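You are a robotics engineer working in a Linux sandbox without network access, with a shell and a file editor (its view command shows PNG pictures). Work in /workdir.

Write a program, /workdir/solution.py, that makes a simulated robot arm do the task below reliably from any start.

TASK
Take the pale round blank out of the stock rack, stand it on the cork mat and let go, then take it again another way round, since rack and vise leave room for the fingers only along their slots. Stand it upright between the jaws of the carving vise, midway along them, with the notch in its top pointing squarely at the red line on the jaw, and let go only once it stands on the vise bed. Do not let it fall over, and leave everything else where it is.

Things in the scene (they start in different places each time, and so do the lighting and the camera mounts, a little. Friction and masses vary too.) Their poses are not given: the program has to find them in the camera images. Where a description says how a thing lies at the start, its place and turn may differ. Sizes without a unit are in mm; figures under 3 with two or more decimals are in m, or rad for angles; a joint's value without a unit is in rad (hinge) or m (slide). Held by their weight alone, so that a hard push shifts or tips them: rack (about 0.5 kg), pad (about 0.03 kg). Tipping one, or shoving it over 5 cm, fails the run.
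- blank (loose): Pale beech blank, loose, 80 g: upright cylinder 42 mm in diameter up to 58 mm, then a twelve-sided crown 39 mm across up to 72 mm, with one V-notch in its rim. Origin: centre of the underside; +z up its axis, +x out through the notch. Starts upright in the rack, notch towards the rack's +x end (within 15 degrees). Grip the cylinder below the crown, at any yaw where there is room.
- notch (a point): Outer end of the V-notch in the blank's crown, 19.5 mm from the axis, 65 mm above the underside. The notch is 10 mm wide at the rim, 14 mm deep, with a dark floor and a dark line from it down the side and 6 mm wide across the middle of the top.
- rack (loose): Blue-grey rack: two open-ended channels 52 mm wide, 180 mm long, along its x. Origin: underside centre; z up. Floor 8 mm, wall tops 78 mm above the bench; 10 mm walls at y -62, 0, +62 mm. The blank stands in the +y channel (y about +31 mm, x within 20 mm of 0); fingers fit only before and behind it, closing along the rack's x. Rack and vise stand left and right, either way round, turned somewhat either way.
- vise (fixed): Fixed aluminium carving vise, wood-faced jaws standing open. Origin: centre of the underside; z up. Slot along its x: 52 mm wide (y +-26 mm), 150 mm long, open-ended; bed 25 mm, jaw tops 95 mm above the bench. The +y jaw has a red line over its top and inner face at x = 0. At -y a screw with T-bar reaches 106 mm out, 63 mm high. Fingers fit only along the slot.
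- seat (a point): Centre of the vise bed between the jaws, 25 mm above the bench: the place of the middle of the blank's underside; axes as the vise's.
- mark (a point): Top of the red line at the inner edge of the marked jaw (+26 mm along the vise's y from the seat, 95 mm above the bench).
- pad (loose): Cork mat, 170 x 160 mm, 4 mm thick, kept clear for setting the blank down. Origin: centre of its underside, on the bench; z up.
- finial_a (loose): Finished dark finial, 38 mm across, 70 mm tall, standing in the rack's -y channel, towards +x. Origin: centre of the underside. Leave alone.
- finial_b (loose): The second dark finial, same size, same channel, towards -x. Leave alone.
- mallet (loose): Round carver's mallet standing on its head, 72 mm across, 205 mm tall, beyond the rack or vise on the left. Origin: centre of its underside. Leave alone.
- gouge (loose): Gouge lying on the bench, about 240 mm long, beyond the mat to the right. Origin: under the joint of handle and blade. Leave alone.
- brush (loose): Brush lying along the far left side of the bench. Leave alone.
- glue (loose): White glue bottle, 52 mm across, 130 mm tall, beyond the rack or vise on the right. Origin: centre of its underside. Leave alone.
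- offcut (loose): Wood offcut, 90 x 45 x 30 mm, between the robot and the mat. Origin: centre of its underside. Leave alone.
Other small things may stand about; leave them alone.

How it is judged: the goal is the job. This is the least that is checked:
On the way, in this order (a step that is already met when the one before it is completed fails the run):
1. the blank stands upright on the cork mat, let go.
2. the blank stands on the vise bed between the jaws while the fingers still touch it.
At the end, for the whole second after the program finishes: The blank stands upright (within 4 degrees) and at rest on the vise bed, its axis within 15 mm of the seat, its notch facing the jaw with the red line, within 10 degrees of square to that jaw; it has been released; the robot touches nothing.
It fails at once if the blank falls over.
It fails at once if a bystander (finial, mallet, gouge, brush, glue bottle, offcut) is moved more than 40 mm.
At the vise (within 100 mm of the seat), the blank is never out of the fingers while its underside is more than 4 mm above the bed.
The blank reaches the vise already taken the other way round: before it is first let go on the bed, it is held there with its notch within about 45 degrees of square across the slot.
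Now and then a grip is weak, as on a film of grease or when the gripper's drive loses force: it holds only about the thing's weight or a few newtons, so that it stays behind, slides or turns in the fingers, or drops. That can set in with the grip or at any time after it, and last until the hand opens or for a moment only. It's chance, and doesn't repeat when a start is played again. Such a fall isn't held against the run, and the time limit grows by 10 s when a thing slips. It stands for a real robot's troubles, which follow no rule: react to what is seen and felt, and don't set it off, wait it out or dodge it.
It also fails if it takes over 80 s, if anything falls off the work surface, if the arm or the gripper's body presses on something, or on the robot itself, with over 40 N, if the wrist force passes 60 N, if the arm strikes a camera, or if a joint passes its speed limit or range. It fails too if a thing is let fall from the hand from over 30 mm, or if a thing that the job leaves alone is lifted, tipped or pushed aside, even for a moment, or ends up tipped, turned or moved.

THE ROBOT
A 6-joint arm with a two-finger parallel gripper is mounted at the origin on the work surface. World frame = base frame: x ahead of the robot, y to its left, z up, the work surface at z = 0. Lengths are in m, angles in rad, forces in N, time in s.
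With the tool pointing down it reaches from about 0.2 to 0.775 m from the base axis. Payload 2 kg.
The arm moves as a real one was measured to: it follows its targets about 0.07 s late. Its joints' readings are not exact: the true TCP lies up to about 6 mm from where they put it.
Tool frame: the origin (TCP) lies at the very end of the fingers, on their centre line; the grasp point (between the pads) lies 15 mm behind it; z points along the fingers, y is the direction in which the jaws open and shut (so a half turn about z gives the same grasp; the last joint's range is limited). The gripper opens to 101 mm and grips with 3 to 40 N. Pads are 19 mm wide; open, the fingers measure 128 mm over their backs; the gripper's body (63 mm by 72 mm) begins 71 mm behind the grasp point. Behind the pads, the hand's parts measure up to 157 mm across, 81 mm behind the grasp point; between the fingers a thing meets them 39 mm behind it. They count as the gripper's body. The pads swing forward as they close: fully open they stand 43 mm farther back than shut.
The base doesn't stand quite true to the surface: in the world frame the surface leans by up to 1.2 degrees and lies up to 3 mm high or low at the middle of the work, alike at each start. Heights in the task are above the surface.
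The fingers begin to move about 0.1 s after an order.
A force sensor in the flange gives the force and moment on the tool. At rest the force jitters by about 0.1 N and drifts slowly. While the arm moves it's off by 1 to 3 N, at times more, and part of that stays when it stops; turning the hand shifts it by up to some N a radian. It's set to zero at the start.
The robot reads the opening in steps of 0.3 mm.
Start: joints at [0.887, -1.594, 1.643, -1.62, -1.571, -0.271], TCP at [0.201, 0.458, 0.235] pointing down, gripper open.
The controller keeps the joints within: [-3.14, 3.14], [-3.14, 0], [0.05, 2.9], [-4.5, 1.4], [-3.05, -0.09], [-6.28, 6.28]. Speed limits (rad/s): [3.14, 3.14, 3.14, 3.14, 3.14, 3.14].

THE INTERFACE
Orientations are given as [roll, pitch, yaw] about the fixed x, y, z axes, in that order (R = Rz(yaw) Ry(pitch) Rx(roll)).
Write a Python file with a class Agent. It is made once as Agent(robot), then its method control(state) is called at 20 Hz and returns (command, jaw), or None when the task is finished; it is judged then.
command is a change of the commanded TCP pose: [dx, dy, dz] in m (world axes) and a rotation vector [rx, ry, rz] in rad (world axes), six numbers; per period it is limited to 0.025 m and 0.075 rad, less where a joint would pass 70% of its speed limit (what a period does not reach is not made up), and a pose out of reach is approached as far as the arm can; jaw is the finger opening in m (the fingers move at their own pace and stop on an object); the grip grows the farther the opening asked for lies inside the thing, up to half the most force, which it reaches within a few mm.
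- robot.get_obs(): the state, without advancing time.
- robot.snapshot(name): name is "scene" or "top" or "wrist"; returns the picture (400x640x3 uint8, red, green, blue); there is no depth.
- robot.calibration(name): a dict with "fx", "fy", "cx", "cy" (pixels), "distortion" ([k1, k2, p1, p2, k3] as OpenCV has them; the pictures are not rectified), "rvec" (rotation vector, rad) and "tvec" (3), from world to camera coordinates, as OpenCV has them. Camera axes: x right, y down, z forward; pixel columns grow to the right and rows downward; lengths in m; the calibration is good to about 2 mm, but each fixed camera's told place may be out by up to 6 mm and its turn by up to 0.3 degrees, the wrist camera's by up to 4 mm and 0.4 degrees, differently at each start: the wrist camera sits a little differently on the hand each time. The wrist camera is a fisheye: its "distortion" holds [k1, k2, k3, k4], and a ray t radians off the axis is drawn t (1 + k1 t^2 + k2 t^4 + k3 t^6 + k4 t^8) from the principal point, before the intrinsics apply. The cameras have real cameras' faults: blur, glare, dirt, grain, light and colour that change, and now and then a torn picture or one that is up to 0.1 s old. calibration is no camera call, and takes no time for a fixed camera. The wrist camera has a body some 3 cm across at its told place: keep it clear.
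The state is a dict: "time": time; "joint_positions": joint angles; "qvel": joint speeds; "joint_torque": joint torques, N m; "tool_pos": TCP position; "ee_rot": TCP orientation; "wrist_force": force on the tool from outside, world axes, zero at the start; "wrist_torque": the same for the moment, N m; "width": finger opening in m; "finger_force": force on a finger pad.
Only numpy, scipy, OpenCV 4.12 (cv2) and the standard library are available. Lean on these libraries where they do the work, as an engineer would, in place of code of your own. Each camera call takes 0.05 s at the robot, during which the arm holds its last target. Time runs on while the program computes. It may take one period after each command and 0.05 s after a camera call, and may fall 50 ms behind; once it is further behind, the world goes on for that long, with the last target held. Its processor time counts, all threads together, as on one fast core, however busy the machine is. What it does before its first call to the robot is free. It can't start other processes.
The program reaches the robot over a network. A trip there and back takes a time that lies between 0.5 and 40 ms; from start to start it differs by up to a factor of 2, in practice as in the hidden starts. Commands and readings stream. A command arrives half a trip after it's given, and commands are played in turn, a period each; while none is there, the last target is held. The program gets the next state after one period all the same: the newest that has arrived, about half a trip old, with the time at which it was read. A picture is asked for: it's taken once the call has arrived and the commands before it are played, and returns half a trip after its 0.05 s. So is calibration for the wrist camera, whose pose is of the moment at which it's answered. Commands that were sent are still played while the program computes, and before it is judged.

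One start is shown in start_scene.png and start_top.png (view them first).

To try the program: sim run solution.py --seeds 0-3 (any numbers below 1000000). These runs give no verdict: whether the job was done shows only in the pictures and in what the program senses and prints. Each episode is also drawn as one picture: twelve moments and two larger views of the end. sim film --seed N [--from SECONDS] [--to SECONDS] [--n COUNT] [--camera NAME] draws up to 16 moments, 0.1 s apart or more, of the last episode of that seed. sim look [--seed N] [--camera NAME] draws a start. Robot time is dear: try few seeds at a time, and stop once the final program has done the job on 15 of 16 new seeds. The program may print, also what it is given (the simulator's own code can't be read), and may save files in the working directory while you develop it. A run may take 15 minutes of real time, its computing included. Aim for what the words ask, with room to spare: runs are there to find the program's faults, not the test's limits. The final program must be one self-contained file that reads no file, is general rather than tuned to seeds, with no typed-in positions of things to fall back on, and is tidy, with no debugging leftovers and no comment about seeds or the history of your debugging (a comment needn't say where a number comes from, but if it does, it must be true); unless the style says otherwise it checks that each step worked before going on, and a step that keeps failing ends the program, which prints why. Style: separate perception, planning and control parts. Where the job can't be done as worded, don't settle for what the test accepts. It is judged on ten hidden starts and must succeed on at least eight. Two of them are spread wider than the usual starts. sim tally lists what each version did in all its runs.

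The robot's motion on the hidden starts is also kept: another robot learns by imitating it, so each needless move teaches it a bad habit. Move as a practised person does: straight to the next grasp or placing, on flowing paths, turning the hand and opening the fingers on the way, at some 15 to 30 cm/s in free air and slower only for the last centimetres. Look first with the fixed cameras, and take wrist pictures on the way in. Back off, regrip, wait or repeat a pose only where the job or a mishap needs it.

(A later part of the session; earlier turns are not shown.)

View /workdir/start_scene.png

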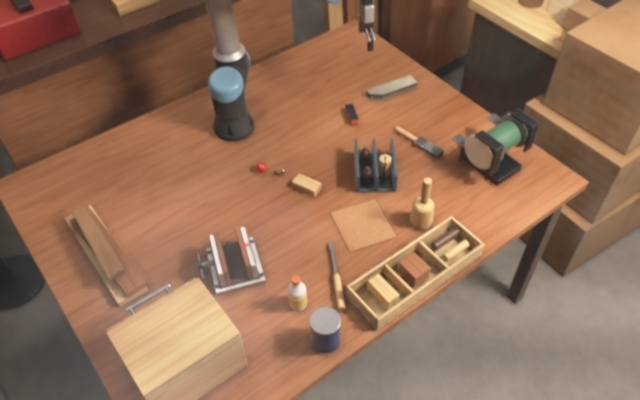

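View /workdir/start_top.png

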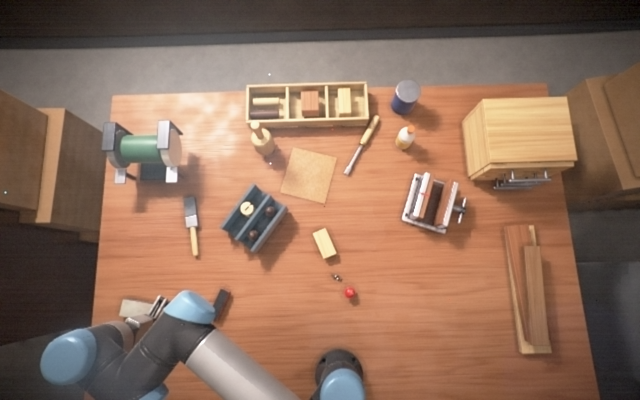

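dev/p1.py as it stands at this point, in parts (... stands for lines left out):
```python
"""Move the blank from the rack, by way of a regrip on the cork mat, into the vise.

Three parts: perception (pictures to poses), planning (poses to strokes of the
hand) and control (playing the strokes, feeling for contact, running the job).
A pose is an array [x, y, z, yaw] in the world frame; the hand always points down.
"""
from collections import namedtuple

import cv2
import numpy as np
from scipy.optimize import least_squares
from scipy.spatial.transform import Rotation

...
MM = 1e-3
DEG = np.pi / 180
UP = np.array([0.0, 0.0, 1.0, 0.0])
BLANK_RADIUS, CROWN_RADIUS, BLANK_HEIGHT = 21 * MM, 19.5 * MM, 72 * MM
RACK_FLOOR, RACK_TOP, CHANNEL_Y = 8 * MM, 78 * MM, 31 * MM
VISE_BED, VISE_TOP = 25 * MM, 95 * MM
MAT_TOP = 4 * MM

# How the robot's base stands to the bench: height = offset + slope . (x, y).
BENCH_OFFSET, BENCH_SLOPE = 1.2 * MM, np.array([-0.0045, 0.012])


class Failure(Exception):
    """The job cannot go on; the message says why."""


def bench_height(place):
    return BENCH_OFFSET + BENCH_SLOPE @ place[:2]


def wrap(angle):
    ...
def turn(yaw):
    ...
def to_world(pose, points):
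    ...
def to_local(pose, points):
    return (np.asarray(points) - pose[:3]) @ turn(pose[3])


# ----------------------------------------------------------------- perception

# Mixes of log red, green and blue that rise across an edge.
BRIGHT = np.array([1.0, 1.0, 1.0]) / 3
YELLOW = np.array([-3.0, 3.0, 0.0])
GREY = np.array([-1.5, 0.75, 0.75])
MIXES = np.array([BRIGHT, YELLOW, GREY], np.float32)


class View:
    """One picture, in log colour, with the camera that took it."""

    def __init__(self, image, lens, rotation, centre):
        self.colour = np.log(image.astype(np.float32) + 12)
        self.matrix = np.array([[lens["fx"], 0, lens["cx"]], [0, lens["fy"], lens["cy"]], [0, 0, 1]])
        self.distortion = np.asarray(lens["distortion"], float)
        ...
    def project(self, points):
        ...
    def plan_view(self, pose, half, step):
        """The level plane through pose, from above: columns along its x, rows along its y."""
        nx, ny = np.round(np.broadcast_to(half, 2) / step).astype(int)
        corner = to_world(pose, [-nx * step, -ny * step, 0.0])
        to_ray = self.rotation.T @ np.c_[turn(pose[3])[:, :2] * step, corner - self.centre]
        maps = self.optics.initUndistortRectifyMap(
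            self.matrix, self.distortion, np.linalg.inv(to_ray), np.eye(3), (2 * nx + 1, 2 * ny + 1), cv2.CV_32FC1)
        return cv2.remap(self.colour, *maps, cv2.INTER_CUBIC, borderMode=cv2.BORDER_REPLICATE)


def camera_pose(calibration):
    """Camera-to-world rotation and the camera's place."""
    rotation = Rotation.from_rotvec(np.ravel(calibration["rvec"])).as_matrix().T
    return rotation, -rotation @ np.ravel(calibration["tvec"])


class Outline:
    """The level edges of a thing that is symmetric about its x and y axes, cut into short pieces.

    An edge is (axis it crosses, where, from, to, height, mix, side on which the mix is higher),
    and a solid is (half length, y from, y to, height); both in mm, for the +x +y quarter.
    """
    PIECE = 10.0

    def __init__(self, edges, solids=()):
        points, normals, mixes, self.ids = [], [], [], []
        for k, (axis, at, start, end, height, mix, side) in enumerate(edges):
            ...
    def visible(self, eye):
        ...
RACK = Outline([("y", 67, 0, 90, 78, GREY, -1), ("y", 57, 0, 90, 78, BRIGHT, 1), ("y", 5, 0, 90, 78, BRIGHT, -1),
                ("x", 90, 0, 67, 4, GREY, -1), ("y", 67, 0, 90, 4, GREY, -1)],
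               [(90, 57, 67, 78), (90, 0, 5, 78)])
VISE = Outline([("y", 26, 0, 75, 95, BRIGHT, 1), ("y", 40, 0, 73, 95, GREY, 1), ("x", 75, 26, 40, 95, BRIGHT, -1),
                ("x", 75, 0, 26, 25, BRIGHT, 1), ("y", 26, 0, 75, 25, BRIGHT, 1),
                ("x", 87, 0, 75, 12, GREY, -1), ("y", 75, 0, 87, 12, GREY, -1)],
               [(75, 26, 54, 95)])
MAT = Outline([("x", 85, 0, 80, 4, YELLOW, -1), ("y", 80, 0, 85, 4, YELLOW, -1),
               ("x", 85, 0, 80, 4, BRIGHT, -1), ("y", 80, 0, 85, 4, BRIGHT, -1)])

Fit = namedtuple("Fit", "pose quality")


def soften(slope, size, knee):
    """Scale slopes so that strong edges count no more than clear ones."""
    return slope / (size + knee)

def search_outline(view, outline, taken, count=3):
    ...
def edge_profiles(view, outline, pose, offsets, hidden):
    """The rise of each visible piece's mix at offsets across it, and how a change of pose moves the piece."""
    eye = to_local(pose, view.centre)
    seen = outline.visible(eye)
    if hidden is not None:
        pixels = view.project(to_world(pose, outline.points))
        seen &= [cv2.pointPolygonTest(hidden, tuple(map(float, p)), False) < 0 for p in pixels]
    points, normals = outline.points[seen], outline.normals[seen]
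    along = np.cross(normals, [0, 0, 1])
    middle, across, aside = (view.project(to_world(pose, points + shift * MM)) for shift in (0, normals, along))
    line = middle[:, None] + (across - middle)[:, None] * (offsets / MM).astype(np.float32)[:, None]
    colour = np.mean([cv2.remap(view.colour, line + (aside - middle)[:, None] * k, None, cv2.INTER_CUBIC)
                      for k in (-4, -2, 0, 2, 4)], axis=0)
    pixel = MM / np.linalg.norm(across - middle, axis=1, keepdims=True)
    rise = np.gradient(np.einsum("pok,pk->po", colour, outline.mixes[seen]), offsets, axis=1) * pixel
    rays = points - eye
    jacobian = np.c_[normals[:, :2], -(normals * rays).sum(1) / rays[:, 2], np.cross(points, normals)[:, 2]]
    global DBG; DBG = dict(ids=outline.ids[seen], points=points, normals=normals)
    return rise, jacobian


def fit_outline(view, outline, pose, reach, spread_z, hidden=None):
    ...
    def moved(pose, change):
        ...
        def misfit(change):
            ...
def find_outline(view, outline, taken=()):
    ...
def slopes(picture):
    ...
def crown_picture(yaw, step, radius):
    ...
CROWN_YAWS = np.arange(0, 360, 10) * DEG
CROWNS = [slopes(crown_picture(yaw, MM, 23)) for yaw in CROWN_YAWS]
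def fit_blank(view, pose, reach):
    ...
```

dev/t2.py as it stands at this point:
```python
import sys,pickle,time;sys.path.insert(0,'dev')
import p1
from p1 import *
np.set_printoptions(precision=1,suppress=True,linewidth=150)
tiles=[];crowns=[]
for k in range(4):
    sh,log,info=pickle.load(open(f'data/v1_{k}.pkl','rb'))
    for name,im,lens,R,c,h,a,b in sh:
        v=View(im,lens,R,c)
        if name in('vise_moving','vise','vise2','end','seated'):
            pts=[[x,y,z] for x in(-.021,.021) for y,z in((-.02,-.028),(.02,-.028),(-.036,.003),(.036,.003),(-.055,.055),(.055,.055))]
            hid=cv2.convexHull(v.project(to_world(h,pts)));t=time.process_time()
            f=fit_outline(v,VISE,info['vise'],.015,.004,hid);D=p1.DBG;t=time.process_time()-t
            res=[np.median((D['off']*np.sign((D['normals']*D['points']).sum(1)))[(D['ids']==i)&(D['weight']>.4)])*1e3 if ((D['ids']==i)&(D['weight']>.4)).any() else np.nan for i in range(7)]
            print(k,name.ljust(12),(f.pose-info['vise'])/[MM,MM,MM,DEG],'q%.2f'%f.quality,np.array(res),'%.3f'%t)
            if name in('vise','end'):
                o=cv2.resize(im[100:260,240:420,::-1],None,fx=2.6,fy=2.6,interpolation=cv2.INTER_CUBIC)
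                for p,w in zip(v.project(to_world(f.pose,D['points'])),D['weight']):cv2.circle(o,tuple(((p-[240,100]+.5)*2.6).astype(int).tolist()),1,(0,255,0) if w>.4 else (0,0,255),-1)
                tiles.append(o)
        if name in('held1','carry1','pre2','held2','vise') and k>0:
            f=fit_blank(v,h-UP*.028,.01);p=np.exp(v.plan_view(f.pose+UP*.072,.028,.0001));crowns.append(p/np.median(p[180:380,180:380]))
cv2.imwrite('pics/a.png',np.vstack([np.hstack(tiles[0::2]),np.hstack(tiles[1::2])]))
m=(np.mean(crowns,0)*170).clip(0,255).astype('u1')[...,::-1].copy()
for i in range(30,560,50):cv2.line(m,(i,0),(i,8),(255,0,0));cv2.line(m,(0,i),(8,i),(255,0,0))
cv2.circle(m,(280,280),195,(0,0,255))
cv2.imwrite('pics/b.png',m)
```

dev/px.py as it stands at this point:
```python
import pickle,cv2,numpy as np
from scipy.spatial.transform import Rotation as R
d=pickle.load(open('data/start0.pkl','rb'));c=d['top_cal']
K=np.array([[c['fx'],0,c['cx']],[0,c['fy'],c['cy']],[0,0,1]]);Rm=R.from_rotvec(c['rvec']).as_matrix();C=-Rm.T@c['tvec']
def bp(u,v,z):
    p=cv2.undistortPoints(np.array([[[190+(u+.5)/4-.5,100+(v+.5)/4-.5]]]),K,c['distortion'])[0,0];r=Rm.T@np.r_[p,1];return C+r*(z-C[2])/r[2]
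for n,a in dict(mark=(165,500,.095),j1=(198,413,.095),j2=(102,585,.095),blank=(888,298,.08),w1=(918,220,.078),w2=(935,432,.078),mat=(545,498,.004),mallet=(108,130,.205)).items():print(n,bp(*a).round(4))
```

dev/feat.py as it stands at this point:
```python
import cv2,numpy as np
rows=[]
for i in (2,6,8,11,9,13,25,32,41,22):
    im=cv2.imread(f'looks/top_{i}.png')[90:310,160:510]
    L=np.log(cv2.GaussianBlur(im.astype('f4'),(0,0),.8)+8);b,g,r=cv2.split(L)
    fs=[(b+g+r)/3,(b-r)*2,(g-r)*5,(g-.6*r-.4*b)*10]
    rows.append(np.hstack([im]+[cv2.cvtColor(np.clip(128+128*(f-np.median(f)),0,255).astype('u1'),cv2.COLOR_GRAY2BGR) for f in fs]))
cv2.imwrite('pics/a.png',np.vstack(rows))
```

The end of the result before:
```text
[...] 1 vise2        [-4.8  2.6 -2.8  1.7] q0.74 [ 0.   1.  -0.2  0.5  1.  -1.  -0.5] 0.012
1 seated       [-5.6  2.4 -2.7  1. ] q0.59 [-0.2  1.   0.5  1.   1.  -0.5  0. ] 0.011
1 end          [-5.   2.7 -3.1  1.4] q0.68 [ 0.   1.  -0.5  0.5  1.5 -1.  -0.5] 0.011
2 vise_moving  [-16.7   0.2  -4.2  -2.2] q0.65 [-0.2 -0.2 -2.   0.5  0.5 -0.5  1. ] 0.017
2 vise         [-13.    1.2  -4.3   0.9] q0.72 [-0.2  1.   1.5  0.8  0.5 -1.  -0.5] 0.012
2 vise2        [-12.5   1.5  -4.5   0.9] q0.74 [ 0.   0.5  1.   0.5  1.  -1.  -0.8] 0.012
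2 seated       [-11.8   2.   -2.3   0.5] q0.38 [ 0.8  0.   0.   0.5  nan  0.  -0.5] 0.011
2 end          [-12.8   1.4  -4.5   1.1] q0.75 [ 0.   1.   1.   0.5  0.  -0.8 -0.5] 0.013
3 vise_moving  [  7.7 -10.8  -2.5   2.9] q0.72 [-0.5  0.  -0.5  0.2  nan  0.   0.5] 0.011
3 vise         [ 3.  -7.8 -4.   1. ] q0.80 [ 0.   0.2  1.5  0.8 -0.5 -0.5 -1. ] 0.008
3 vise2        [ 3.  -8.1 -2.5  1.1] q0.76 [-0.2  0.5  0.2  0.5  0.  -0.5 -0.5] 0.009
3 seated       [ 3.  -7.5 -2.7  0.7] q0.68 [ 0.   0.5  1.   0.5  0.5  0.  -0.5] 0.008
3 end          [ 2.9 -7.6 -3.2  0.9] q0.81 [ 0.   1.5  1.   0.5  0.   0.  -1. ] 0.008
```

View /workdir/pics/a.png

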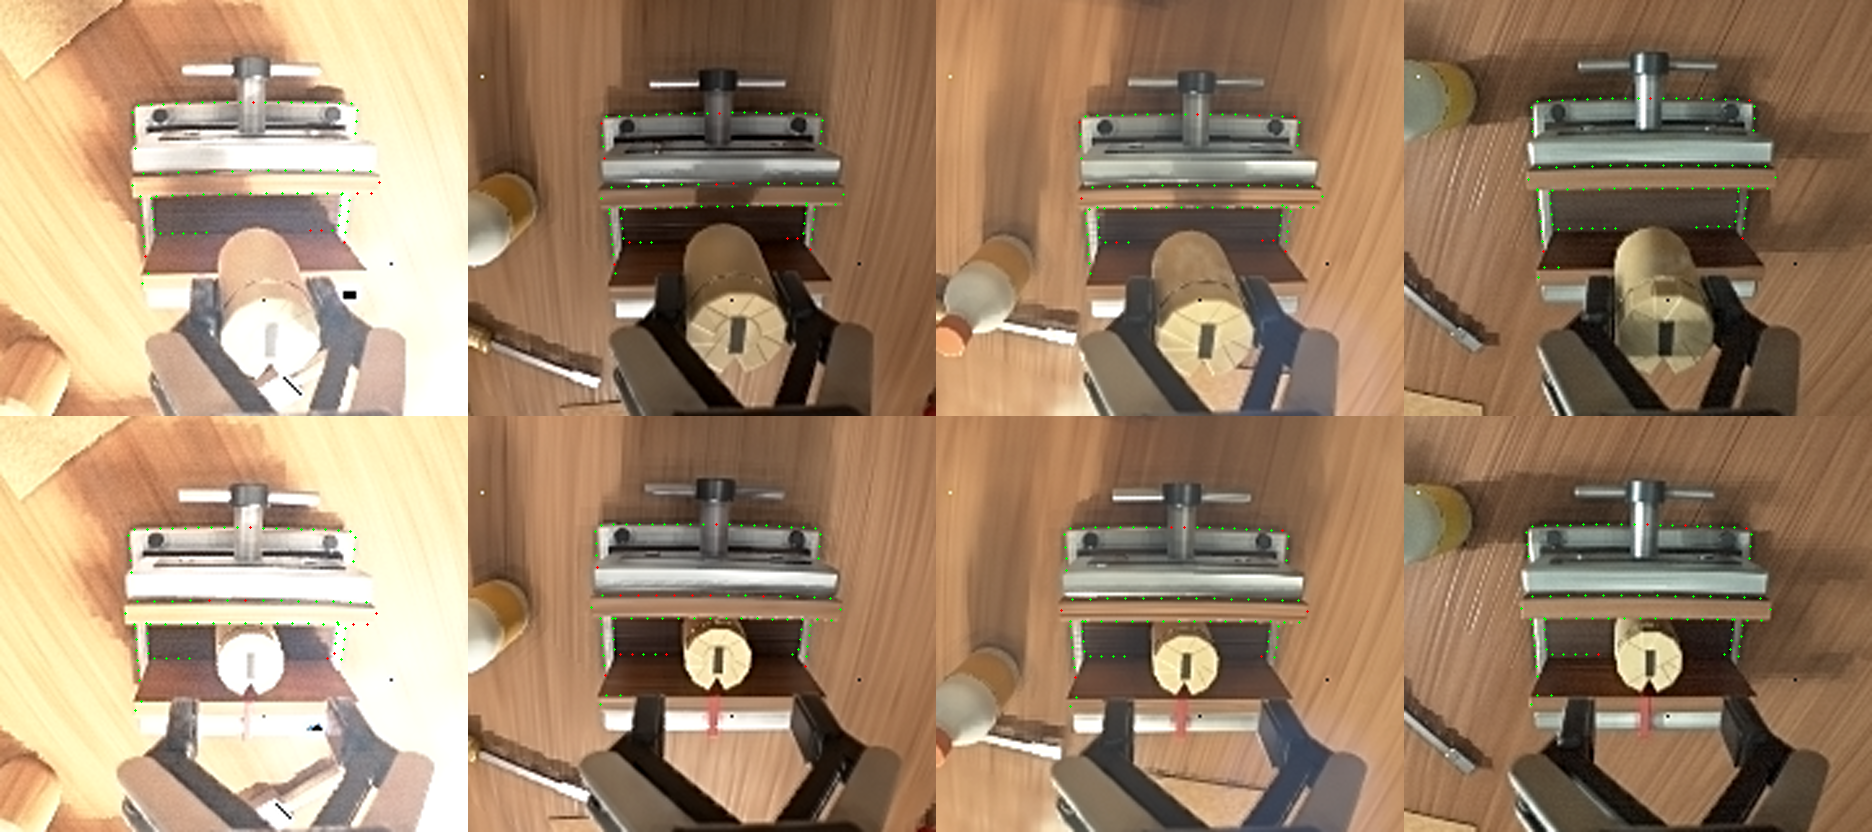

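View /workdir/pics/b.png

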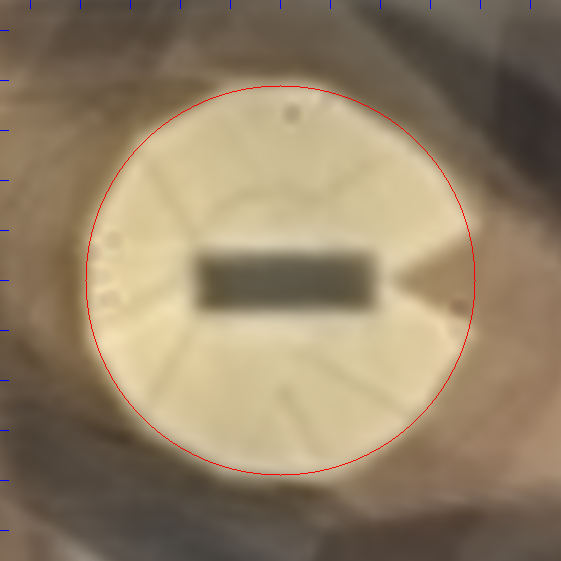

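```bash
cd /workdir; cat > solution.py <<'E'
"""Move the blank from the rack, by way of a regrip on the cork mat, into the vise.

Three parts: perception (pictures to poses), planning (poses to strokes of the
hand) and control (playing the strokes, feeling for contact, running the job).
A pose is an array [x, y, z, yaw], in the world frame unless said otherwise.
The hand always points down; its yaw is the side on which its camera sits.
"""
from collections import deque, namedtuple

import cv2
import numpy as np
from scipy.optimize import least_squares
from scipy.spatial.transform import Rotation

cv2.setNumThreads(1)

MM = 1e-3
DEG = np.pi / 180
UP = np.array([0.0, 0.0, 1.0, 0.0])
LEVEL = 1 - UP

BLANK_RADIUS, BLANK_HEIGHT = 21 * MM, 72 * MM
RACK_FLOOR, RACK_TOP, CHANNEL_Y = 8 * MM, 78 * MM, 31 * MM
VISE_BED, VISE_TOP = 25 * MM, 95 * MM
MAT_TOP = 4 * MM

# How the robot's base stands to the bench: height = offset + slope . (x, y).
BENCH_OFFSET, BENCH_SLOPE = 1.5 * MM, np.array([-0.0045, 0.011])


class Failure(Exception):
    """The job cannot go on; the message says why."""


class Mishap(Exception):
    """A step went wrong in a way that another try may mend."""


def bench_height(place):
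    return BENCH_OFFSET + BENCH_SLOPE @ place[:2]


def wrap(angle):
    return (angle + np.pi) % (2 * np.pi) - np.pi


def turn(yaw):
    return Rotation.from_rotvec([0.0, 0.0, yaw]).as_matrix()


def to_world(pose, points):
    return np.asarray(points) @ turn(pose[3]).T + pose[:3]


def to_local(pose, points):
    return (np.asarray(points) - pose[:3]) @ turn(pose[3])


def compose(frame, pose):
    """A pose given in frame, as a world pose."""
    return np.r_[to_world(frame, pose[:3]), frame[3] + pose[3]]


def relative(frame, pose):
    """A world pose, as seen from frame."""
    return np.r_[to_local(frame, pose[:3]), wrap(pose[3] - frame[3])]


# ----------------------------------------------------------------- perception

# Mixes of log red, green and blue that tell things from their surroundings.
BRIGHT = np.float32([1, 1, 1]) / 3
YELLOW = np.float32([-3, 3, 0])
GREY = np.float32([-1.5, 0.75, 0.75])
RED = np.float32([1, -1, 0])

Fit = namedtuple("Fit", "pose quality")
Scene = namedtuple("Scene", "rack vise mat")
CLEAR_OUTLINE, CLEAR_BLANK = 0.25, 0.3     # least quality of a fit that is believed


class View:
    """One picture, in log colour, with the camera that took it."""

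    def __init__(self, image, lens, rotation, centre):
        self.colour = np.log(image.astype(np.float32) + 12)
        self.matrix = np.array([[lens["fx"], 0, lens["cx"]], [0, lens["fy"], lens["cy"]], [0, 0, 1]])
        self.distortion = np.asarray(lens["distortion"], float)
        self.optics = cv2.fisheye if len(self.distortion) == 4 else cv2
        self.rotation, self.centre = rotation, centre

    def project(self, points):
        rays = (np.reshape(points, (-1, 3)) - self.centre) @ self.rotation
        pixels = self.optics.projectPoints(rays[None], np.zeros(3), np.zeros(3), self.matrix, self.distortion)[0]
        return pixels.reshape(np.shape(points)[:-1] + (2,)).astype(np.float32)

    def plan_view(self, pose, half, step):
        """The level plane through pose, from above: columns along its x, rows along its y."""
        nx, ny = np.round(np.broadcast_to(half, 2) / step).astype(int)
        corner = to_world(pose, [-nx * step, -ny * step, 0.0])
        to_ray = self.rotation.T @ np.c_[turn(pose[3])[:, :2] * step, corner - self.centre]
        maps = self.optics.initUndistortRectifyMap(
            self.matrix, self.distortion, np.linalg.inv(to_ray), np.eye(3), (2 * nx + 1, 2 * ny + 1), cv2.CV_32FC1)
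        return cv2.remap(self.colour, *maps, cv2.INTER_CUBIC, borderMode=cv2.BORDER_REPLICATE)


def camera_pose(calibration):
    """The camera-to-world rotation and the camera's place."""
    rotation = Rotation.from_rotvec(np.ravel(calibration["rvec"])).as_matrix().T
    return rotation, -rotation @ np.ravel(calibration["tvec"])


def slopes(picture):
    return np.dstack([cv2.Sobel(picture, -1, *order, scale=1 / 8) for order in ((1, 0), (0, 1))])


def soft_slopes(picture, knee):
    """Slopes scaled so that glaring edges count no more than clear ones."""
    slope = slopes(picture)
    return slope / (np.linalg.norm(slope, axis=2, keepdims=True) + knee)


def peak_offset(before, peak, after):
    """Where a parabola through three samples peaks, in samples from the middle one."""
    return np.clip((after - before) / np.maximum(2 * (2 * peak - before - after), 1e-9), -1, 1)


class Outline:
    """The level edges of a thing that is symmetric about its x and y axes, cut into short pieces.

    An edge is (axis it crosses, where, from, to, height, mix, side on which the mix is higher)
    and a wall is (half length, y from, y to, height); both in mm, for the +x +y quarter.
    """
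    PIECE = 10

    def __init__(self, edges, walls=()):
        points, normals, mixes = [], [], []
        for axis, at, start, end, height, mix, side in edges:
            count = max(1, round((end - start) / self.PIECE))
            for along in start + (np.arange(count) + 0.5) * (end - start) / count:
                point = [at, along, height] if axis == "x" else [along, at, height]
                normal = [side, 0, 0] if axis == "x" else [0, side, 0]
                for mirror in ([1, 1, 1], [1, -1, 1], [-1, 1, 1], [-1, -1, 1]):
                    points.append(np.multiply(point, mirror) * MM)
                    normals.append(np.multiply(normal, mirror))
                    mixes.append(mix)
        self.points, self.normals, self.mixes = np.array(points), np.array(normals, float), np.array(mixes)
        self.walls = [np.array([[-x, min(s * y0, s * y1), 0], [x, max(s * y0, s * y1), z]]) * MM
                      for x, y0, y1, z in walls for s in (1, -1)]

    def visible(self, eye):
        """Which pieces the thing's own walls do not hide from eye, given in its own frame."""
        rays = eye - self.points
        seen = np.ones(len(rays), bool)
        for low, high in self.walls:
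            cuts = np.array([low + MM - self.points, high - MM - self.points]) / (rays + 1e-12)
            seen &= np.maximum(cuts.min(0).max(1), 0) > cuts.max(0).min(1)
        return seen


RACK = Outline([("y", 67, 0, 90, 78, GREY, -1), ("y", 57, 0, 90, 78, BRIGHT, 1), ("y", 5, 0, 90, 78, BRIGHT, -1),
                ("x", 90, 0, 67, 4, GREY, -1), ("y", 67, 0, 90, 4, GREY, -1)],
               [(90, 57, 67, 78), (90, 0, 5, 78)])
VISE = Outline([("y", 26, 0, 75, 95, BRIGHT, 1), ("y", 40.5, 0, 73, 95, GREY, 1), ("x", 75, 26, 40, 95, BRIGHT, -1),
                ("x", 75, 0, 26, 25, BRIGHT, 1), ("y", 26, 0, 75, 25, BRIGHT, 1),
                ("x", 85, 0, 74, 12, GREY, -1), ("y", 74, 0, 85, 12, GREY, -1)],
               [(75, 26, 54, 95)])
MAT = Outline([("x", 85, 0, 80, 4, YELLOW, -1), ("y", 80, 0, 85, 4, YELLOW, -1),
               ("x", 85, 0, 80, 4, BRIGHT, -1), ("y", 80, 0, 85, 4, BRIGHT, -1)])


def search_outline(view, outline, taken, count=3):
    """The best few rough poses for an outline within the arm's reach, away from the poses taken."""
    step, margin = 5 * MM, 24
    middle, half = np.array([0.52, 0.0]), np.array([0.26, 0.45])
    places = np.dstack(np.meshgrid(*(m + np.arange(-h, h + step / 2, step) for m, h in zip(middle, half))))
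    yaws = np.arange(-90, 90, 6) * DEG
    scores = np.zeros((len(yaws),) + places.shape[:2], np.float32)
    kinds = np.c_[outline.points[:, 2], outline.mixes]
    for kind in np.unique(kinds, axis=0):
        plane = np.r_[middle, bench_height(middle) + kind[0], 0.0]
        picture = view.plan_view(plane, half + margin * step, step) @ np.float32(kind[1:])
        slope = cv2.GaussianBlur(soft_slopes(picture, 0.04), (0, 0), 0.7).transpose(2, 0, 1).copy()
        shifted = np.lib.stride_tricks.sliding_window_view(slope, places.shape[:2], axis=(1, 2))
        chosen = (kinds == kind).all(1)
        for score, yaw in zip(scores, yaws):
            cells = np.round(outline.points[chosen] @ turn(yaw).T / step).astype(int) + margin
            for (i, j, _), normal in zip(cells, outline.normals[chosen] @ turn(yaw).T):
                cv2.scaleAdd(shifted[0, j, i], normal[0], score, score)
                cv2.scaleAdd(shifted[1, j, i], normal[1], score, score)
    for pose in taken:
        scores[:, np.linalg.norm(places - pose[:2], axis=2) < 0.13] = -np.inf
    found = []
    for _ in range(count):
        k, j, i = np.unravel_index(scores.argmax(), scores.shape)
        found.append(np.r_[places[j, i], bench_height(places[j, i]), yaws[k]])
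        scores[:, np.linalg.norm(places - places[j, i], axis=2) < 2.5 * step] = -np.inf
    return found


def edge_profiles(view, outline, pose, offsets, hidden):
    """Each visible piece's rise in colour at offsets across it, and how a change of pose moves the piece."""
    eye = to_local(pose, view.centre)
    seen = outline.visible(eye)
    for polygon in hidden:
        pixels = view.project(to_world(pose, outline.points)).tolist()
        seen &= [cv2.pointPolygonTest(polygon, pixel, False) < 0 for pixel in pixels]
    points, normals = outline.points[seen], outline.normals[seen]
    middle, across, along = (view.project(to_world(pose, points + shift * MM))
                             for shift in (0, normals, np.cross(normals, UP[:3])))
    lines = middle[:, None] + (across - middle)[:, None] * np.float32(offsets / MM)[:, None]
    colour = np.mean([cv2.remap(view.colour, lines + (along - middle)[:, None] * k, None, cv2.INTER_CUBIC)
                      for k in (-4, -2, 0, 2, 4)], axis=0)
    pixel_size = MM / np.linalg.norm(across - middle, axis=1, keepdims=True)
    rise = np.gradient(np.einsum("pok,pk->po", colour, outline.mixes[seen]), offsets, axis=1) * pixel_size
    rays = points - eye
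    return rise, np.c_[normals[:, :2], -(normals * rays).sum(1) / rays[:, 2], np.cross(points, normals)[:, 2]]


def fit_outline(view, outline, guess, reach, height_doubt, hidden=()):
    """Settle an outline on the picture's edges within reach of guess; quality is their mean clarity, up to 1."""
    grain, knee = 0.5 * MM, 0.05
    offsets = np.arange(-70, 71) * grain
    rise, jacobian = edge_profiles(view, outline, guess, offsets, hidden)
    shifts = np.arange(-reach, reach + grain, 1.5 * MM)
    changes = np.stack(np.meshgrid(shifts, shifts, 0, np.arange(-4.5, 4.6, 1.5) * DEG), -1).reshape(-1, 4)
    cells = np.round((changes @ jacobian.T - offsets[0]) / grain).astype(int)
    votes = (rise / (abs(rise) + knee))[np.arange(len(rise)), cells].sum(1)
    pose = compose(guess, changes[votes.argmax()])
    doubt = np.array([reach, reach, height_doubt, 3 * DEG])
    for span in (8, 5):
        offsets = np.arange(-span, span + 1) * grain
        rise, jacobian = edge_profiles(view, outline, pose, offsets, hidden)
        peak = rise.argmax(1)
        strength = np.maximum(rise.max(1), 0) * (abs(peak - span) < span)
        clarity = strength / (strength + knee)
        weight = clarity / (0.7 * MM)
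        matrix = np.r_[jacobian * weight[:, None], np.diag(1 / doubt)]
        wanted = np.r_[offsets[peak] * weight, UP * (guess[2] - pose[2]) / doubt]
        change = least_squares(lambda c: matrix @ c - wanted, np.zeros(4), lambda c: matrix.copy(),
                               loss="soft_l1", x_scale=[MM, MM, MM, DEG], ftol=1e-3).x
        pose = compose(pose, change)
    return Fit(pose, clarity.mean())


def find_outline(view, outline, name, taken=()):
    fits = [fit_outline(view, outline, pose, 6 * MM, 0.3 * MM) for pose in search_outline(view, outline, taken)]
    best = max(fits, key=lambda fit: fit.quality)
    if best.quality < CLEAR_OUTLINE:
        raise Mishap(f"the {name} is not to be seen")
    return best.pose


class CrownMatcher:
    """Matches the blank's top, a pale disc with a dark line and the notch, at several turns."""

    def __init__(self, step, degrees):
        self.step, self.yaws, self.radius = step, np.asarray(degrees) * DEG, 23 * MM
        self.patterns = [slopes(self.draw(yaw)) for yaw in self.yaws]
        self.full_score = np.linalg.norm(self.patterns[0], axis=2).sum()

    def draw(self, yaw, fine=4):
        size = 2 * round(self.radius / self.step) + 1
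        axis = (np.arange(size * fine) - (size * fine - 1) / 2) * self.step / fine
        x, y = np.meshgrid(axis, axis)
        u, v = x * np.cos(yaw) + y * np.sin(yaw), y * np.cos(yaw) - x * np.sin(yaw)
        line = (abs(u) < 9 * MM) & (abs(v) < 2.8 * MM)
        notch = abs(v) < (u - 10.5 * MM) * 5 / 9
        pale = np.float32((np.hypot(u, v) < 19.8 * MM) & ~line & ~notch)
        return cv2.GaussianBlur(cv2.resize(pale, (size, size), interpolation=cv2.INTER_AREA), (0, 0), 0.7 * MM / self.step)

    def match(self, view, guess, reach, most_turn=np.pi):
        picture = view.plan_view(guess + UP * BLANK_HEIGHT, np.add(reach, self.radius), self.step) @ BRIGHT
        slope = soft_slopes(picture, 0.03 * self.step / MM)
        tried = np.flatnonzero(abs(self.yaws) <= most_turn)
        scores = np.array([cv2.matchTemplate(slope, self.patterns[k], cv2.TM_CCORR) for k in tried])
        best = np.array(np.unravel_index(scores.argmax(), scores.shape))
        padded = np.pad(scores, 1, mode="reflect")
        k, j, i = best + [peak_offset(*(padded[tuple(best + 1 + s * axis)] for s in (-1, 0, 1)))
                          for axis in np.eye(3, dtype=int)]
        change = [(i - scores.shape[2] // 2) * self.step, (j - scores.shape[1] // 2) * self.step, 0.0,
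                  np.interp(k, np.arange(len(tried)), self.yaws[tried])]
        return Fit(compose(guess, change), scores.max() / self.full_score)


ROUGH_CROWN = CrownMatcher(MM, np.arange(-180, 180, 10))
FINE_CROWN = CrownMatcher(0.5 * MM, np.arange(-12, 13, 3))


def fit_blank(view, guess, reach, most_turn=np.pi):
    """The upright blank at the height of guess and within reach of it; its yaw is the notch's direction."""
    return FINE_CROWN.match(view, ROUGH_CROWN.match(view, guess, reach, most_turn).pose, 2 * MM)


def fit_held_blank(view, hand, held):
    """The blank's pose in the hand, where it was at held; a shift along the line of sight means it has slid."""
    eye = to_local(hand, view.centre)
    best = None
    for slide in (0, 12 * MM, 24 * MM, 36 * MM, -12 * MM):
        fit = fit_blank(view, compose(hand, held - UP * slide), 8 * MM, 90 * DEG)
        if best is None or fit.quality > best.quality:
            best = fit
        if best.quality > 1.3 * CLEAR_BLANK:
            break
    seen = relative(hand, best.pose)
    ray = seen[:3] + UP[:3] * BLANK_HEIGHT - eye
    slid = seen + np.r_[ray * (held[0] - seen[0]) / ray[0], 0.0]
    return Fit(slid, best.quality)


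def hand_shadow(view, hand, held):
    """Polygons in the wrist picture that the fingers and the held blank cover."""
    fingers = [[x * MM, s * y * MM, z * MM] for x in (-10, 10) for s in (-1, 1) for y, z in ((35, 5), (50, 55))]
    blank = [held[:3] + [BLANK_RADIUS * np.cos(a), BLANK_RADIUS * np.sin(a), z]
             for a in np.arange(0, 360, 30) * DEG for z in (0, BLANK_HEIGHT)]
    return [cv2.convexHull(view.project(to_world(hand, part))) for part in (fingers, blank)]


def survey(view):
    """The scene and the blank in the rack, from the overhead picture."""
    rack = find_outline(view, RACK, "rack")
    vise = find_outline(view, VISE, "vise", [rack])
    mat = find_outline(view, MAT, "mat", [rack, vise])

    def red_line(side):
        jaw = view.plan_view(compose(vise, [0, side * 40 * MM, VISE_TOP, 0]), np.array([24, 12]) * MM, MM) @ RED
        return jaw[:, 20:29].mean() - jaw.mean()

    if red_line(-1) > red_line(1) + 0.02:
        vise[3] += np.pi
    blank = max((fit_blank(view, compose(rack, [0, side * CHANNEL_Y, RACK_FLOOR, 0]), np.array([80, 8]) * MM)
                 for side in (1, -1)), key=lambda fit: fit.quality)
    if blank.quality < CLEAR_BLANK:
        raise Mishap("the blank is not to be seen in the rack")
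    return Scene(rack, vise, mat), blank.pose
E
cat > dev/t3.py <<'E'
import sys,pickle,time;sys.path.insert(0,'.')
from solution import *
np.set_printoptions(precision=1,suppress=True,linewidth=150)
U=np.array([MM,MM,MM,DEG])
for k in range(4):
    sh,log,info=pickle.load(open(f'data/v1_{k}.pkl','rb'))
    for name,im,lens,R,c,h,a,b in sh:
        v=View(im,lens,R,c);t=time.process_time()
        if name.startswith('rack'):
            f=fit_blank(v,info['blank'],.016);print(k,name.ljust(12),(f.pose-info['blank'])/U,'q%.2f'%f.quality,'%.3f'%(time.process_time()-t))
        elif name=='end':
            vi=fit_outline(v,VISE,info['vise'],.018,.004,hand_shadow(v,h,UP*.02));f=fit_blank(v,vi.pose+UP*.025,.016);print(k,'END',relative(vi.pose,f.pose)/U,f.quality,(vi.pose-info['vise'])/U,vi.quality)
        else:
            f=fit_blank(v,h-UP*.028,.008);t=time.process_time()-t
            # wrong-place quality
            g=fit_blank(v,compose(h,[.06,0,-.028,0]),.015)
            print(k,name.ljust(12),relative(h,f.pose)/U,'q%.2f'%f.quality,'%.3f'%t,'false q%.2f'%g.quality)
cal=pickle.load(open('data/start0.pkl','rb'))['top_cal']
for i in range(2,71):
    im=cv2.imread(f'looks/top_{i}.png');v=View(im[...,::-1],cal,*camera_pose(cal));t=time.process_time()
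    s,b=survey(v);t=time.process_time()-t
    qs=[fit_blank(v, compose(s.rack, [0, side * CHANNEL_Y, RACK_FLOOR, 0]), np.array([80, 8]) * MM).quality for side in(1,-1)]
    print(i,s.rack/U,s.vise/U,s.mat/U,relative(s.rack,b)/U,'%.2f %.2f t%.2f'%(*qs,t))
E
OPENBLAS_NUM_THREADS=1 python3 dev/t3.py
```

```text
0 rack_moving  [-9.9  0.7  0.  11.5] q0.32 0.051
0 rack         [-9.3  2.5  0.  -1.1] q0.48 0.050
0 pre1         [ -1.4  -1.  -28.   98.9] q0.32 0.041 false q0.15
0 held1        [  0.3  -1.4 -28.  103.3] q0.45 0.041 false q0.15
0 carry1       [ -0.2  -1.2 -28.  102.2] q0.42 0.039 false q0.14
0 onmat        [  0.3  -1.5 -28.  101.9] q0.53 0.039 false q0.13
0 free         [  0.3  -1.2 -28.  102.3] q0.42 0.039 false q0.11
0 pre2         [  -1.8    0.7  -28.  -178.4] q0.49 0.037 false q0.14
0 held2        [  -1.1   -1.1  -28.  -178.3] q0.47 0.038 false q0.13
0 vise_moving  [  -1.3   -1.   -28.  -178.6] q0.46 0.037 false q0.19
0 vise         [  -1.6   -1.   -28.  -178.1] q0.46 0.038 false q0.18
0 vise2        [  -1.6   -1.   -28.  -178.1] q0.48 0.038 false q0.15
0 seated       [  -1.4   -1.1  -28.  -178.2] q0.55 0.038 false q0.20
0 released     [  -1.2   -1.1  -28.  -178.4] q0.51 0.038 false q0.19
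0 END [ 1.5 -0.9 25.  91.5] 0.64903647 [-9.2 -3.3  4.1  1.4] 0.6730466
1 rack_moving  [-2.9 -0.3  0.  -3.4] q0.81 0.048
1 rack         [-2.6  0.1  0.  -0.5] q0.78 0.049
1 pre1         [ -0.6   0.  -28.   89.4] q0.71 0.041 false q0.14
1 held1        [ -0.1  -0.5 -28.   90. ] q0.64 0.042 false q0.15
1 carry1       [ -0.4  -0.5 -28.   88.8] q0.75 0.042 false q0.15
1 onmat        [ -0.   -0.4 -28.   89.1] q0.63 0.044 false q0.14
1 free         [  0.6  -0.4 -28.   89.3] q0.74 0.045 false q0.17
1 pre2         [   0.8   -0.4  -28.  -179.7] q0.56 0.043 false q0.16
1 held2        [   1.2   -0.2  -28.  -179.7] q0.53 0.043 false q0.21
1 vise_moving  [   1.2   -0.   -28.  -179.9] q0.75 0.043 false q0.29
1 vise         [  1.2  -0.  -28.  179.1] q0.70 0.043 false q0.20
1 vise2        [  1.3   0.  -28.  179.2] q0.69 0.043 false q0.21
1 seated       [  1.4  -0.1 -28.  179.4] q0.75 0.044 false q0.26
1 released     [  2.3  -0.5 -28.  179.5] q0.76 0.041 false q0.23
1 END [-0.9 -0.1 25.  89.5] 0.79943776 [-4.6  1.5  1.1  1.3] 0.7031997
2 rack_moving  [-11.5  -1.6   0.   -1.7] q0.85 0.052
2 rack         [-9.9 -1.7  0.  -0. ] q0.79 0.051
2 pre1         [ -0.4   0.5 -28.   -6. ] q0.73 0.041 false q0.16
2 held1        [  0.   -0.4 -28.   -6.1] q0.73 0.042 false q0.18
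2 carry1       [  0.1  -0.5 -28.   -7. ] q0.66 0.043 false q0.14
2 onmat        [  0.2  -0.4 -28.   -7.2] q0.55 0.043 false q0.18
2 free         [ -0.8  -0.5 -28.   -5.5] q0.44 0.043 false q0.15
2 pre2         [  -1.3    0.9  -28.  -159.5] q0.23 0.043 false q0.15
2 held2        [ -0.7  -0.2 -28.   -0. ] q0.34 0.042 false q0.13
2 vise_moving  [ -1.4  -0.5 -28.  177.8] q0.63 0.043 false q0.24
2 vise         [ -1.6  -0.5 -28.  178.5] q0.65 0.043 false q0.21
2 vise2        [ -1.6  -0.5 -28.  178.5] q0.65 0.030 false q0.16
2 seated       [ -1.5  -0.6 -28.  178.5] q0.67 0.030 false q0.24
2 released     [ -1.1   0.3 -28.  178.9] q0.70 0.030 false q0.23
2 END [-0.2  2.1 25.  88.9] 0.8253962 [-12.2   0.5  -0.2   0.8] 0.6963785
3 rack_moving  [  4.2 -11.7   0.   -2.1] q0.87 0.038
3 rack         [  5.3 -11.3   0.   -0.5] q0.82 0.037
3 pre1         [  0.3   0.1 -28.   83.8] q0.76 0.030 false q0.14
3 held1        [  0.8   3.  -28.   85.8] q0.79 0.031 false q0.17
3 carry1       [  1.    3.1 -28.   86.6] q0.69 0.031 false q0.14
3 onmat        [  1.4   3.2 -28.   84.8] q0.45 0.030 false q0.17
3 free         [  1.8   2.7 -28.   83.8] q0.41 0.031 false q0.16
3 pre2         [  -0.4    4.7  -28.  -179.2] q0.63 0.031 false q0.16
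3 held2        [  -0.1    2.9  -28.  -179.4] q0.65 0.031 false q0.15
3 vise_moving  [   0.3    3.3  -28.  -179.7] q0.69 0.032 false q0.24
3 vise         [   0.4    3.3  -28.  -179.6] q0.59 0.030 false q0.19
3 vise2        [   0.5    3.3  -28.  -179.3] q0.59 0.031 false q0.15
3 seated       [   0.3    3.   -28.  -179.6] q0.73 0.032 false q0.38
3 released     [   1.2    2.3  -28.  -179.4] q0.75 0.032 false q0.34
3 END [-1.8  1.5 25.  90.6] 0.79360783 [ 3.5 -8.4  0.2  0.9] 0.73057073
2 [465.8 147.2   1.   -1.9] [ 588.4 -304.    -4.5   15.8] [507.6 -75.3 -27.4   4.2] [ 41.3  31.3   8.  -98.5] 0.80 0.31 t0.50
3 [424.9 231.1   2.  -21.7] [ 564.4 -313.1   -4.5    1.8] [630.1 -16.8 -16.2  10.6] [-24.9  30.    8.   -0.2] 0.81 0.20 t0.51
4 [ 527.7 -356.3   -4.9  -11.5] [571.7 281.9   1.9 -31. ] [586.4 -38.   -1.3  83.4] [-3.9 31.2  8.   0.4] 0.81 0.35 t0.50
5 [603.7 213.6   1.1  -7.1] [ 532.3 -334.9   -4.6   -7. ] [642.8  16.9 -12.6  10.2] [18.2 31.1  8.   0.2] 0.77 0.24 t0.51
6 [590.5 272.3   1.9  32.6] [ 437.  -313.3   -3.9  -26.4] [ 621.9 -114.1   -5.8   14.2] [-19.1  30.3   8.    8.5] 0.80 0.31 t0.52
7 [ 431.2 -380.2   -4.6  -44.9] [547.  296.3   2.3 -15.5] [695.7  26.  -14.9  -1.7] [-14.3  32.2   8.   15.8] 0.78 0.31 t0.52
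8 [ 534.6 -231.4   -3.4   -1.2] [367.5 299.7   3.1  20.4] [486.4  18.5 -12.4 -12.8] [ 1.8 29.6  8.  -8.2] 0.80 0.23 t0.51
9 [444.  263.3   2.3  42.6] [ 592.4 -271.4   -4.4   17.1] [520.2 -94.  -19.9  14.2] [  3.4  31.    8.  -13.8] 0.69 0.24 t0.51
10 [ 448.6 -176.8   -2.6   41.6] [648.6 287.7   1.8 -22.6] [640.6  47.1 -13.8  -2.4] [19.7 32.   8.   7.2] 0.81 0.25 t0.51
11 [ 453.3 -171.4   -2.5  -41.3] [383.9 300.1   3.  -31.2] [535.3  46.   -0.2  80.8] [ 0.2 29.9  8.   4.3] 0.62 0.15 t0.46
12 [419.1 180.1   1.5  -3.2] [ 599.7 -243.4   -3.8  -15.2] [686.6 138.7  -6.5 -12.4] [ 21.1  29.1   8.  -11.7] 0.80 0.23 t0.46
13 [ 491.1 -295.1   -3.9  -35.5] [591.8 338.8   2.5  14.3] [583.9  81.5 -15.5  -5.9] [-9.2 29.1  8.  -4.4] 0.79 0.25 t0.46
14 [ 392.6 -309.8   -3.7  -57.7] [664.4 269.1   1.5  17.5] [555.6 -45.3  -4.9 -18.1] [ 9.6 31.5  8.  12.1] 0.80 0.29 t0.48
15 [ 513.  -305.2   -4.3    1.7] [529.5 312.    2.5 -29.5] [614.   27.4 -29.5   5.6] [24.9 31.1  8.   2.3] 0.80 0.27 t0.47
16 [533.6 268.3   1.7  32.8] [ 498.  -354.5   -4.7  -14.7] [604.8 -64.   -1.8  70.8] [ 10.3  29.2   8.  -10.7] 0.78 0.27 t0.46
17 [ 479.6 -175.7   -2.6    4.9] [555.  185.4   1.1  -9.9] [693.1 -36.1  -1.9  11.9] [-24.8  29.9   8.  -11.1] 0.81 0.23 t0.46
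18 [440.2 281.1   2.6   4.8] [ 514.4 -279.2   -3.8  -26.5] [682.2  33.3  -1.2 -78.4] [ 2.  28.8  8.  -6.5] 0.75 0.29 t0.47
19 [491.5 202.4   1.4 -29.7] [ 525.5 -195.1   -3.    16.7] [582.8 -16.2 -27.2  -9.3] [ 9.2 29.   8.   8.3] 0.80 0.20 t0.52
20 [ 553.8 -346.1   -4.7  -23.4] [385.9 176.5   1.7   4.5] [620.2  -7.4 -14.1  -7.6] [-1.3 29.3  8.  -8.6] 0.78 0.24 t0.50
21 [ 556.2 -240.1   -3.6    1.7] [385.4 102.    0.8 -15.4] [604.   11.1  -8.1  -0.4] [12.1 30.   8.  17.5] 0.79 0.19 t0.50
22 [585.2 215.    1.2   7.5] [ 504.9 -296.6   -4.     6.8] [586.3 -46.6  -2.2 -16.1] [17.1 30.6  8.   2.1] 0.76 0.27 t0.50
23 [ 479.2 -233.7   -3.3   -1.5] [527.5 327.6   2.6 -24.4] [593.3  61.4 -20.1  12.3] [ 1.3 29.5  8.  -9.2] 0.81 0.25 t0.49
24 [579.1 280.4   1.9  -3.3] [ 556.7 -308.4   -4.4   -1.7] [682.5  90.8 -10.  -17.9] [19.1 31.6  8.  14.8] 0.81 0.24 t0.49
25 [ 574.  -256.7   -4.     6.1] [447.  270.8   2.3  -9.5] [655.5 102.   -0.1 -91.5] [  8.6  31.1   8.  -79.9] 0.78 0.25 t0.47
26 [463.9 317.2   2.8  36.8] [ 433.1 -178.6   -2.4    7.8] [628.7  -4.6 -20.1 -17.1] [16.2 31.8  8.  -7.9] 0.80 0.22 t0.42
27 [505.1 255.5   1.9  -2.5] [ 464.2 -199.8   -2.8  -11.9] [682.3  54.2 -20.4   7.8] [22.1 30.1  8.  11.2] 0.79 0.26 t0.41
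28 [ 452.4 -239.4   -3.3   44.1] [557.3 338.1   2.7 -32.9] [578.2 -38.7 -26.2 -20.7] [10.3 30.5  8.  15. ] 0.81 0.24 t0.41
29 [ 425.1 -342.7   -4.2   -1.9] [615.6 317.8   2.3 -20.4] [571.6 -74.6  -2.1   1.8] [-16.   32.2   8.   18.5] 0.80 0.30 t0.43
30 [ 485.6 -233.2   -3.1  -29.2] [581.4 197.3   1.1   3.7] [568.6   3.  -10.7  -3.6] [ 1.8 30.   8.  13.2] 0.80 0.24 t0.42
31 [577.3 203.5   1.1 -27.9] [ 417.8 -319.9   -3.9    3.2] [638.4  -4.2 -26.8  10. ] [-1.5 31.   8.   7.4] 0.79 0.29 t0.44
32 [ 633.6 -279.2   -4.3  -10.1] [425.3 126.4   1.   -9.2] [717.2  82.5  -0.9  13.9] [-2.1 32.2  8.   9.6] 0.77 0.14 t0.42
33 [ 443.2 -303.5   -3.6  -51.9] [656.5 263.9   1.5 -13.8] [566.3  39.2  -0.5 -14.5] [ 4.6 30.3  8.  -1.4] 0.77 0.28 t0.42
34 [ 474.3 -183.    -2.8   10.8] [564.7 338.5   2.6   9.6] [549.9  17.7 -30.   -6.8] [10.  31.8  8.   8. ] 0.82 0.18 t0.45
35 [ 486.6 -208.9   -3.     5.8] [452.4 304.7   2.8  24.7] [573.9  52.6  -1.6  -7.4] [-13.1  31.5   8.   -5.7] 0.80 0.23 t0.54
36 [ 632.8 -279.9   -4.4   33.5] [429.1 197.2   1.7   1.8] [554.  -81.5  -5.7   9.2] [-14.1  30.9   8.    8.5] 0.77 0.22 t0.51
37 [456.2 118.4   0.7 -21.7] [ 509.6 -355.6   -4.6   12.5] [ 552.6 -141.7  -11.6    9.7] [-18.4  32.3   8.   -8. ] 0.69 0.17 t0.51
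38 [ 482.5 -352.1   -4.6  -25.3] [427.5 185.6   1.7   5.2] [703.7   4.6 -10.2 -15.2] [-5.3 29.4  8.   9. ] 0.80 0.24 t0.51
39 [447.2 270.2   2.5 -17.9] [ 521.  -253.6   -3.7   -8.3] [655.2  -5.6 -19.6  11.9] [ 8.8 32.   8.  -9.2] 0.81 0.20 t0.52
40 [513.5 188.4   1.2 -30.3] [ 560.  -315.3   -4.5  -27.1] [615.3 -42.1 -25.1  -6.4] [10.2 30.   8.   2.6] 0.75 0.23 t0.38
41 [ 623.8 -193.1   -3.4   -8.3] [596.4 348.8   2.7  17. ] [566.1 113.6  -0.2  13.2] [ 2.7 31.6  8.  -4.7] 0.78 0.22 t0.37
42 [ 447.6 -325.3   -4.2   19.5] [422.6 258.2   2.5  16.4] [643.7  92.6  -5.3  14.9] [-3.8 30.6  8.   9. ] 0.78 0.25 t0.36
43 [ 482.3 -225.6   -3.1  -30.6] [418.3 289.6   2.8  15.4] [658.7  65.8  -0.5  12.9] [-4.8 32.2  8.  -7.7] 0.80 0.26 t0.37
44 [ 539.3 -235.2   -3.5  -15. ] [447.  245.8   2.1  28.3] [581.7 -51.2 -14.5  -8.5] [-1.7 32.7  8.  13.5] 0.79 0.22 t0.38
45 [ 555.7 -272.3   -4.1    6.4] [617.3 143.5   0.4 -13.9] [533.3 -41.6  -1.7 -11.1] [-12.   31.7   8.    1.2] 0.78 0.21 t0.37
46 [ 582.6 -345.1   -5.    -9.1] [591.5 183.5   0.9   6.4] [651.  -39.8  -6.9   3.8] [ 3.4 31.6  8.  11.7] 0.78 0.24 t0.38
47 [ 555.1 -188.    -3.     6.5] [518.3 187.9   1.2  25.7] [670.4  25.4  -1.1  13.6] [ 4.  30.7  8.  87.8] 0.80 0.23 t0.40
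48 [ 409.2 -221.1   -2.8   -1.5] [493.2 305.7   2.7 -13.1] [ 671.4 -172.2   -9.4  -16. ] [18.7 28.   8.  -6. ] 0.80 0.25 t0.55
49 [ 412.6 -189.    -2.5  -48.8] [386.5 237.4   2.3 -21.5] [545.5   1.8 -15.1   4.8] [ 1.4 30.9  8.   6. ] 0.81 0.26 t0.45
50 [ 456.5 -240.1   -3.1    4.3] [519.1 253.3   2.   24.7] [600.3  10.7  -0.8 -11.3] [ 4.5 28.1  8.   0.9] 0.79 0.29 t0.54
51 [520.3 268.7   2.1 -38.4] [ 443.8 -300.9   -4.1  -26.9] [543.5 -92.7 -20.8   5. ] [ 7.2 33.2  8.  -8.2] 0.78 0.28 t0.54
52 [493.6 227.8   1.6 -32.3] [ 408.2 -287.1   -3.4  -23.8] [ 647.9 -101.    -8.1    6.3] [ 14.4  32.1   8.  -12.1] 0.80 0.27 t0.57
53 [446.6 304.2   2.7  -4.5] [ 551.2 -219.1   -3.4    6.3] [610.8 -10.3  -2.9  -6.3] [ -3.4  26.8   8.  179.1] 0.80 0.24 t0.47
54 [584.1 335.9   2.5 -38. ] [ 429.9 -185.6   -2.6    3.4] [636.5 -29.8  -2.5  -8.5] [ 19.7  30.7   8.  -13.8] 0.59 0.30 t0.54
55 [584.1 186.7   0.8   5.2] [ 527.8 -214.9   -3.4  -15.6] [593.4 -20.4 -21.7  -7. ] [  1.6  29.8   8.  -12.5] 0.80 0.28 t0.50
56 [ 478.7 -312.9   -4.1  -10.9] [534.  274.7   2.1  12.9] [598.7  57.  -20.    3.8] [-4.8 29.   8.  12.5] 0.67 0.29 t0.47
57 [ 552.2 -252.    -3.7    1.7] [623.2 139.8   0.2 -12. ] [564.5 -70.1  -2.1  -2.2] [-9.6 29.6  8.  14.2] 0.80 0.24 t0.43
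58 [ 497.5 -281.8   -3.9  -46.7] [416.6 199.    1.8 -15. ] [638.3  57.7  -0.5  62.6] [ 10.8  29.8   8.  -10.5] 0.81 0.22 t0.56
59 [514.2 222.1   1.7   3.8] [ 451.9 -284.    -3.6   -5.8] [575.1 -51.4  -2.   13. ] [ 20.   32.6   8.  -94.6] 0.76 0.12 t0.54
60 [ 526.8 -301.    -4.2   24. ] [531.2 259.8   2.    2. ] [663.1  28.9 -18.1  11.6] [ 3.1 29.7  8.  -7. ] 0.79 0.22 t0.41
61 [408.9 321.7   3.1  19.5] [ 514.4 -230.8   -3.4   10.9] [535.6   0.1 -19.2 -13.2] [ 3.  31.5  8.   2.3] 0.81 0.25 t0.37
62 [545.6 291.1   2.1  22.4] [ 549.8 -203.    -3.3   -8.3] [663.5  71.  -23.8  -9.3] [-5.5 31.2  8.  -8.2] 0.80 0.29 t0.37
63 [386.5 291.6   2.9  16.1] [ 526.3 -300.3   -4.     5.8] [528.7 -53.4  -1.5  -2.4] [ 20.2  31.2   8.  -10. ] 0.74 0.25 t0.40
64 [483.  118.7   0.7  -9. ] [ 509.1 -331.6   -4.3    6.7] [ 593.8 -121.8   -2.6   10.3] [-11.1  31.9   8.    7.4] 0.77 0.20 t0.33
65 [ 525.8 -257.1   -3.6   -9.6] [504.3 235.4   1.8 159.4] [621.8   4.5  -0.9  11.9] [-22.   32.3   8.    0.1] 0.78 0.29 t0.33
66 [ 578.9 -263.8   -4.1    6.4] [422.6 238.4   2.4 -24. ] [646.9  80.9  -0.8   9.7] [-0.4 29.6  8.   8.6] 0.79 0.29 t0.36
67 [395.6 219.1   2.   14.4] [ 421.3 -282.    -3.5  -11.3] [583.9  -5.6  -8.9 -11.5] [11.9 29.6  8.   8.3] 0.79 0.18 t0.33
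68 [ 388.7 -182.2   -2.2   -1.3] [412.3 246.4   2.3  -2.8] [585.5 -22.4 -12.2 -17.5] [-0.8 32.   8.   9.7] 0.81 0.24 t0.33
69 [ 588.3 -193.2   -3.3   16.8] [436.3 220.    2.   12.2] [666.   96.5  -9.7  11.9] [ 0.6 32.2  8.  16.5] 0.79 0.34 t0.34
70 [ 583.  -292.    -4.4  -51.5] [440.3 264.6   2.4  27.3] [614.4  -5.  -11.5  -9.2] [-12.   29.8   8.   -9.8] 0.76 0.26 t0.33
```

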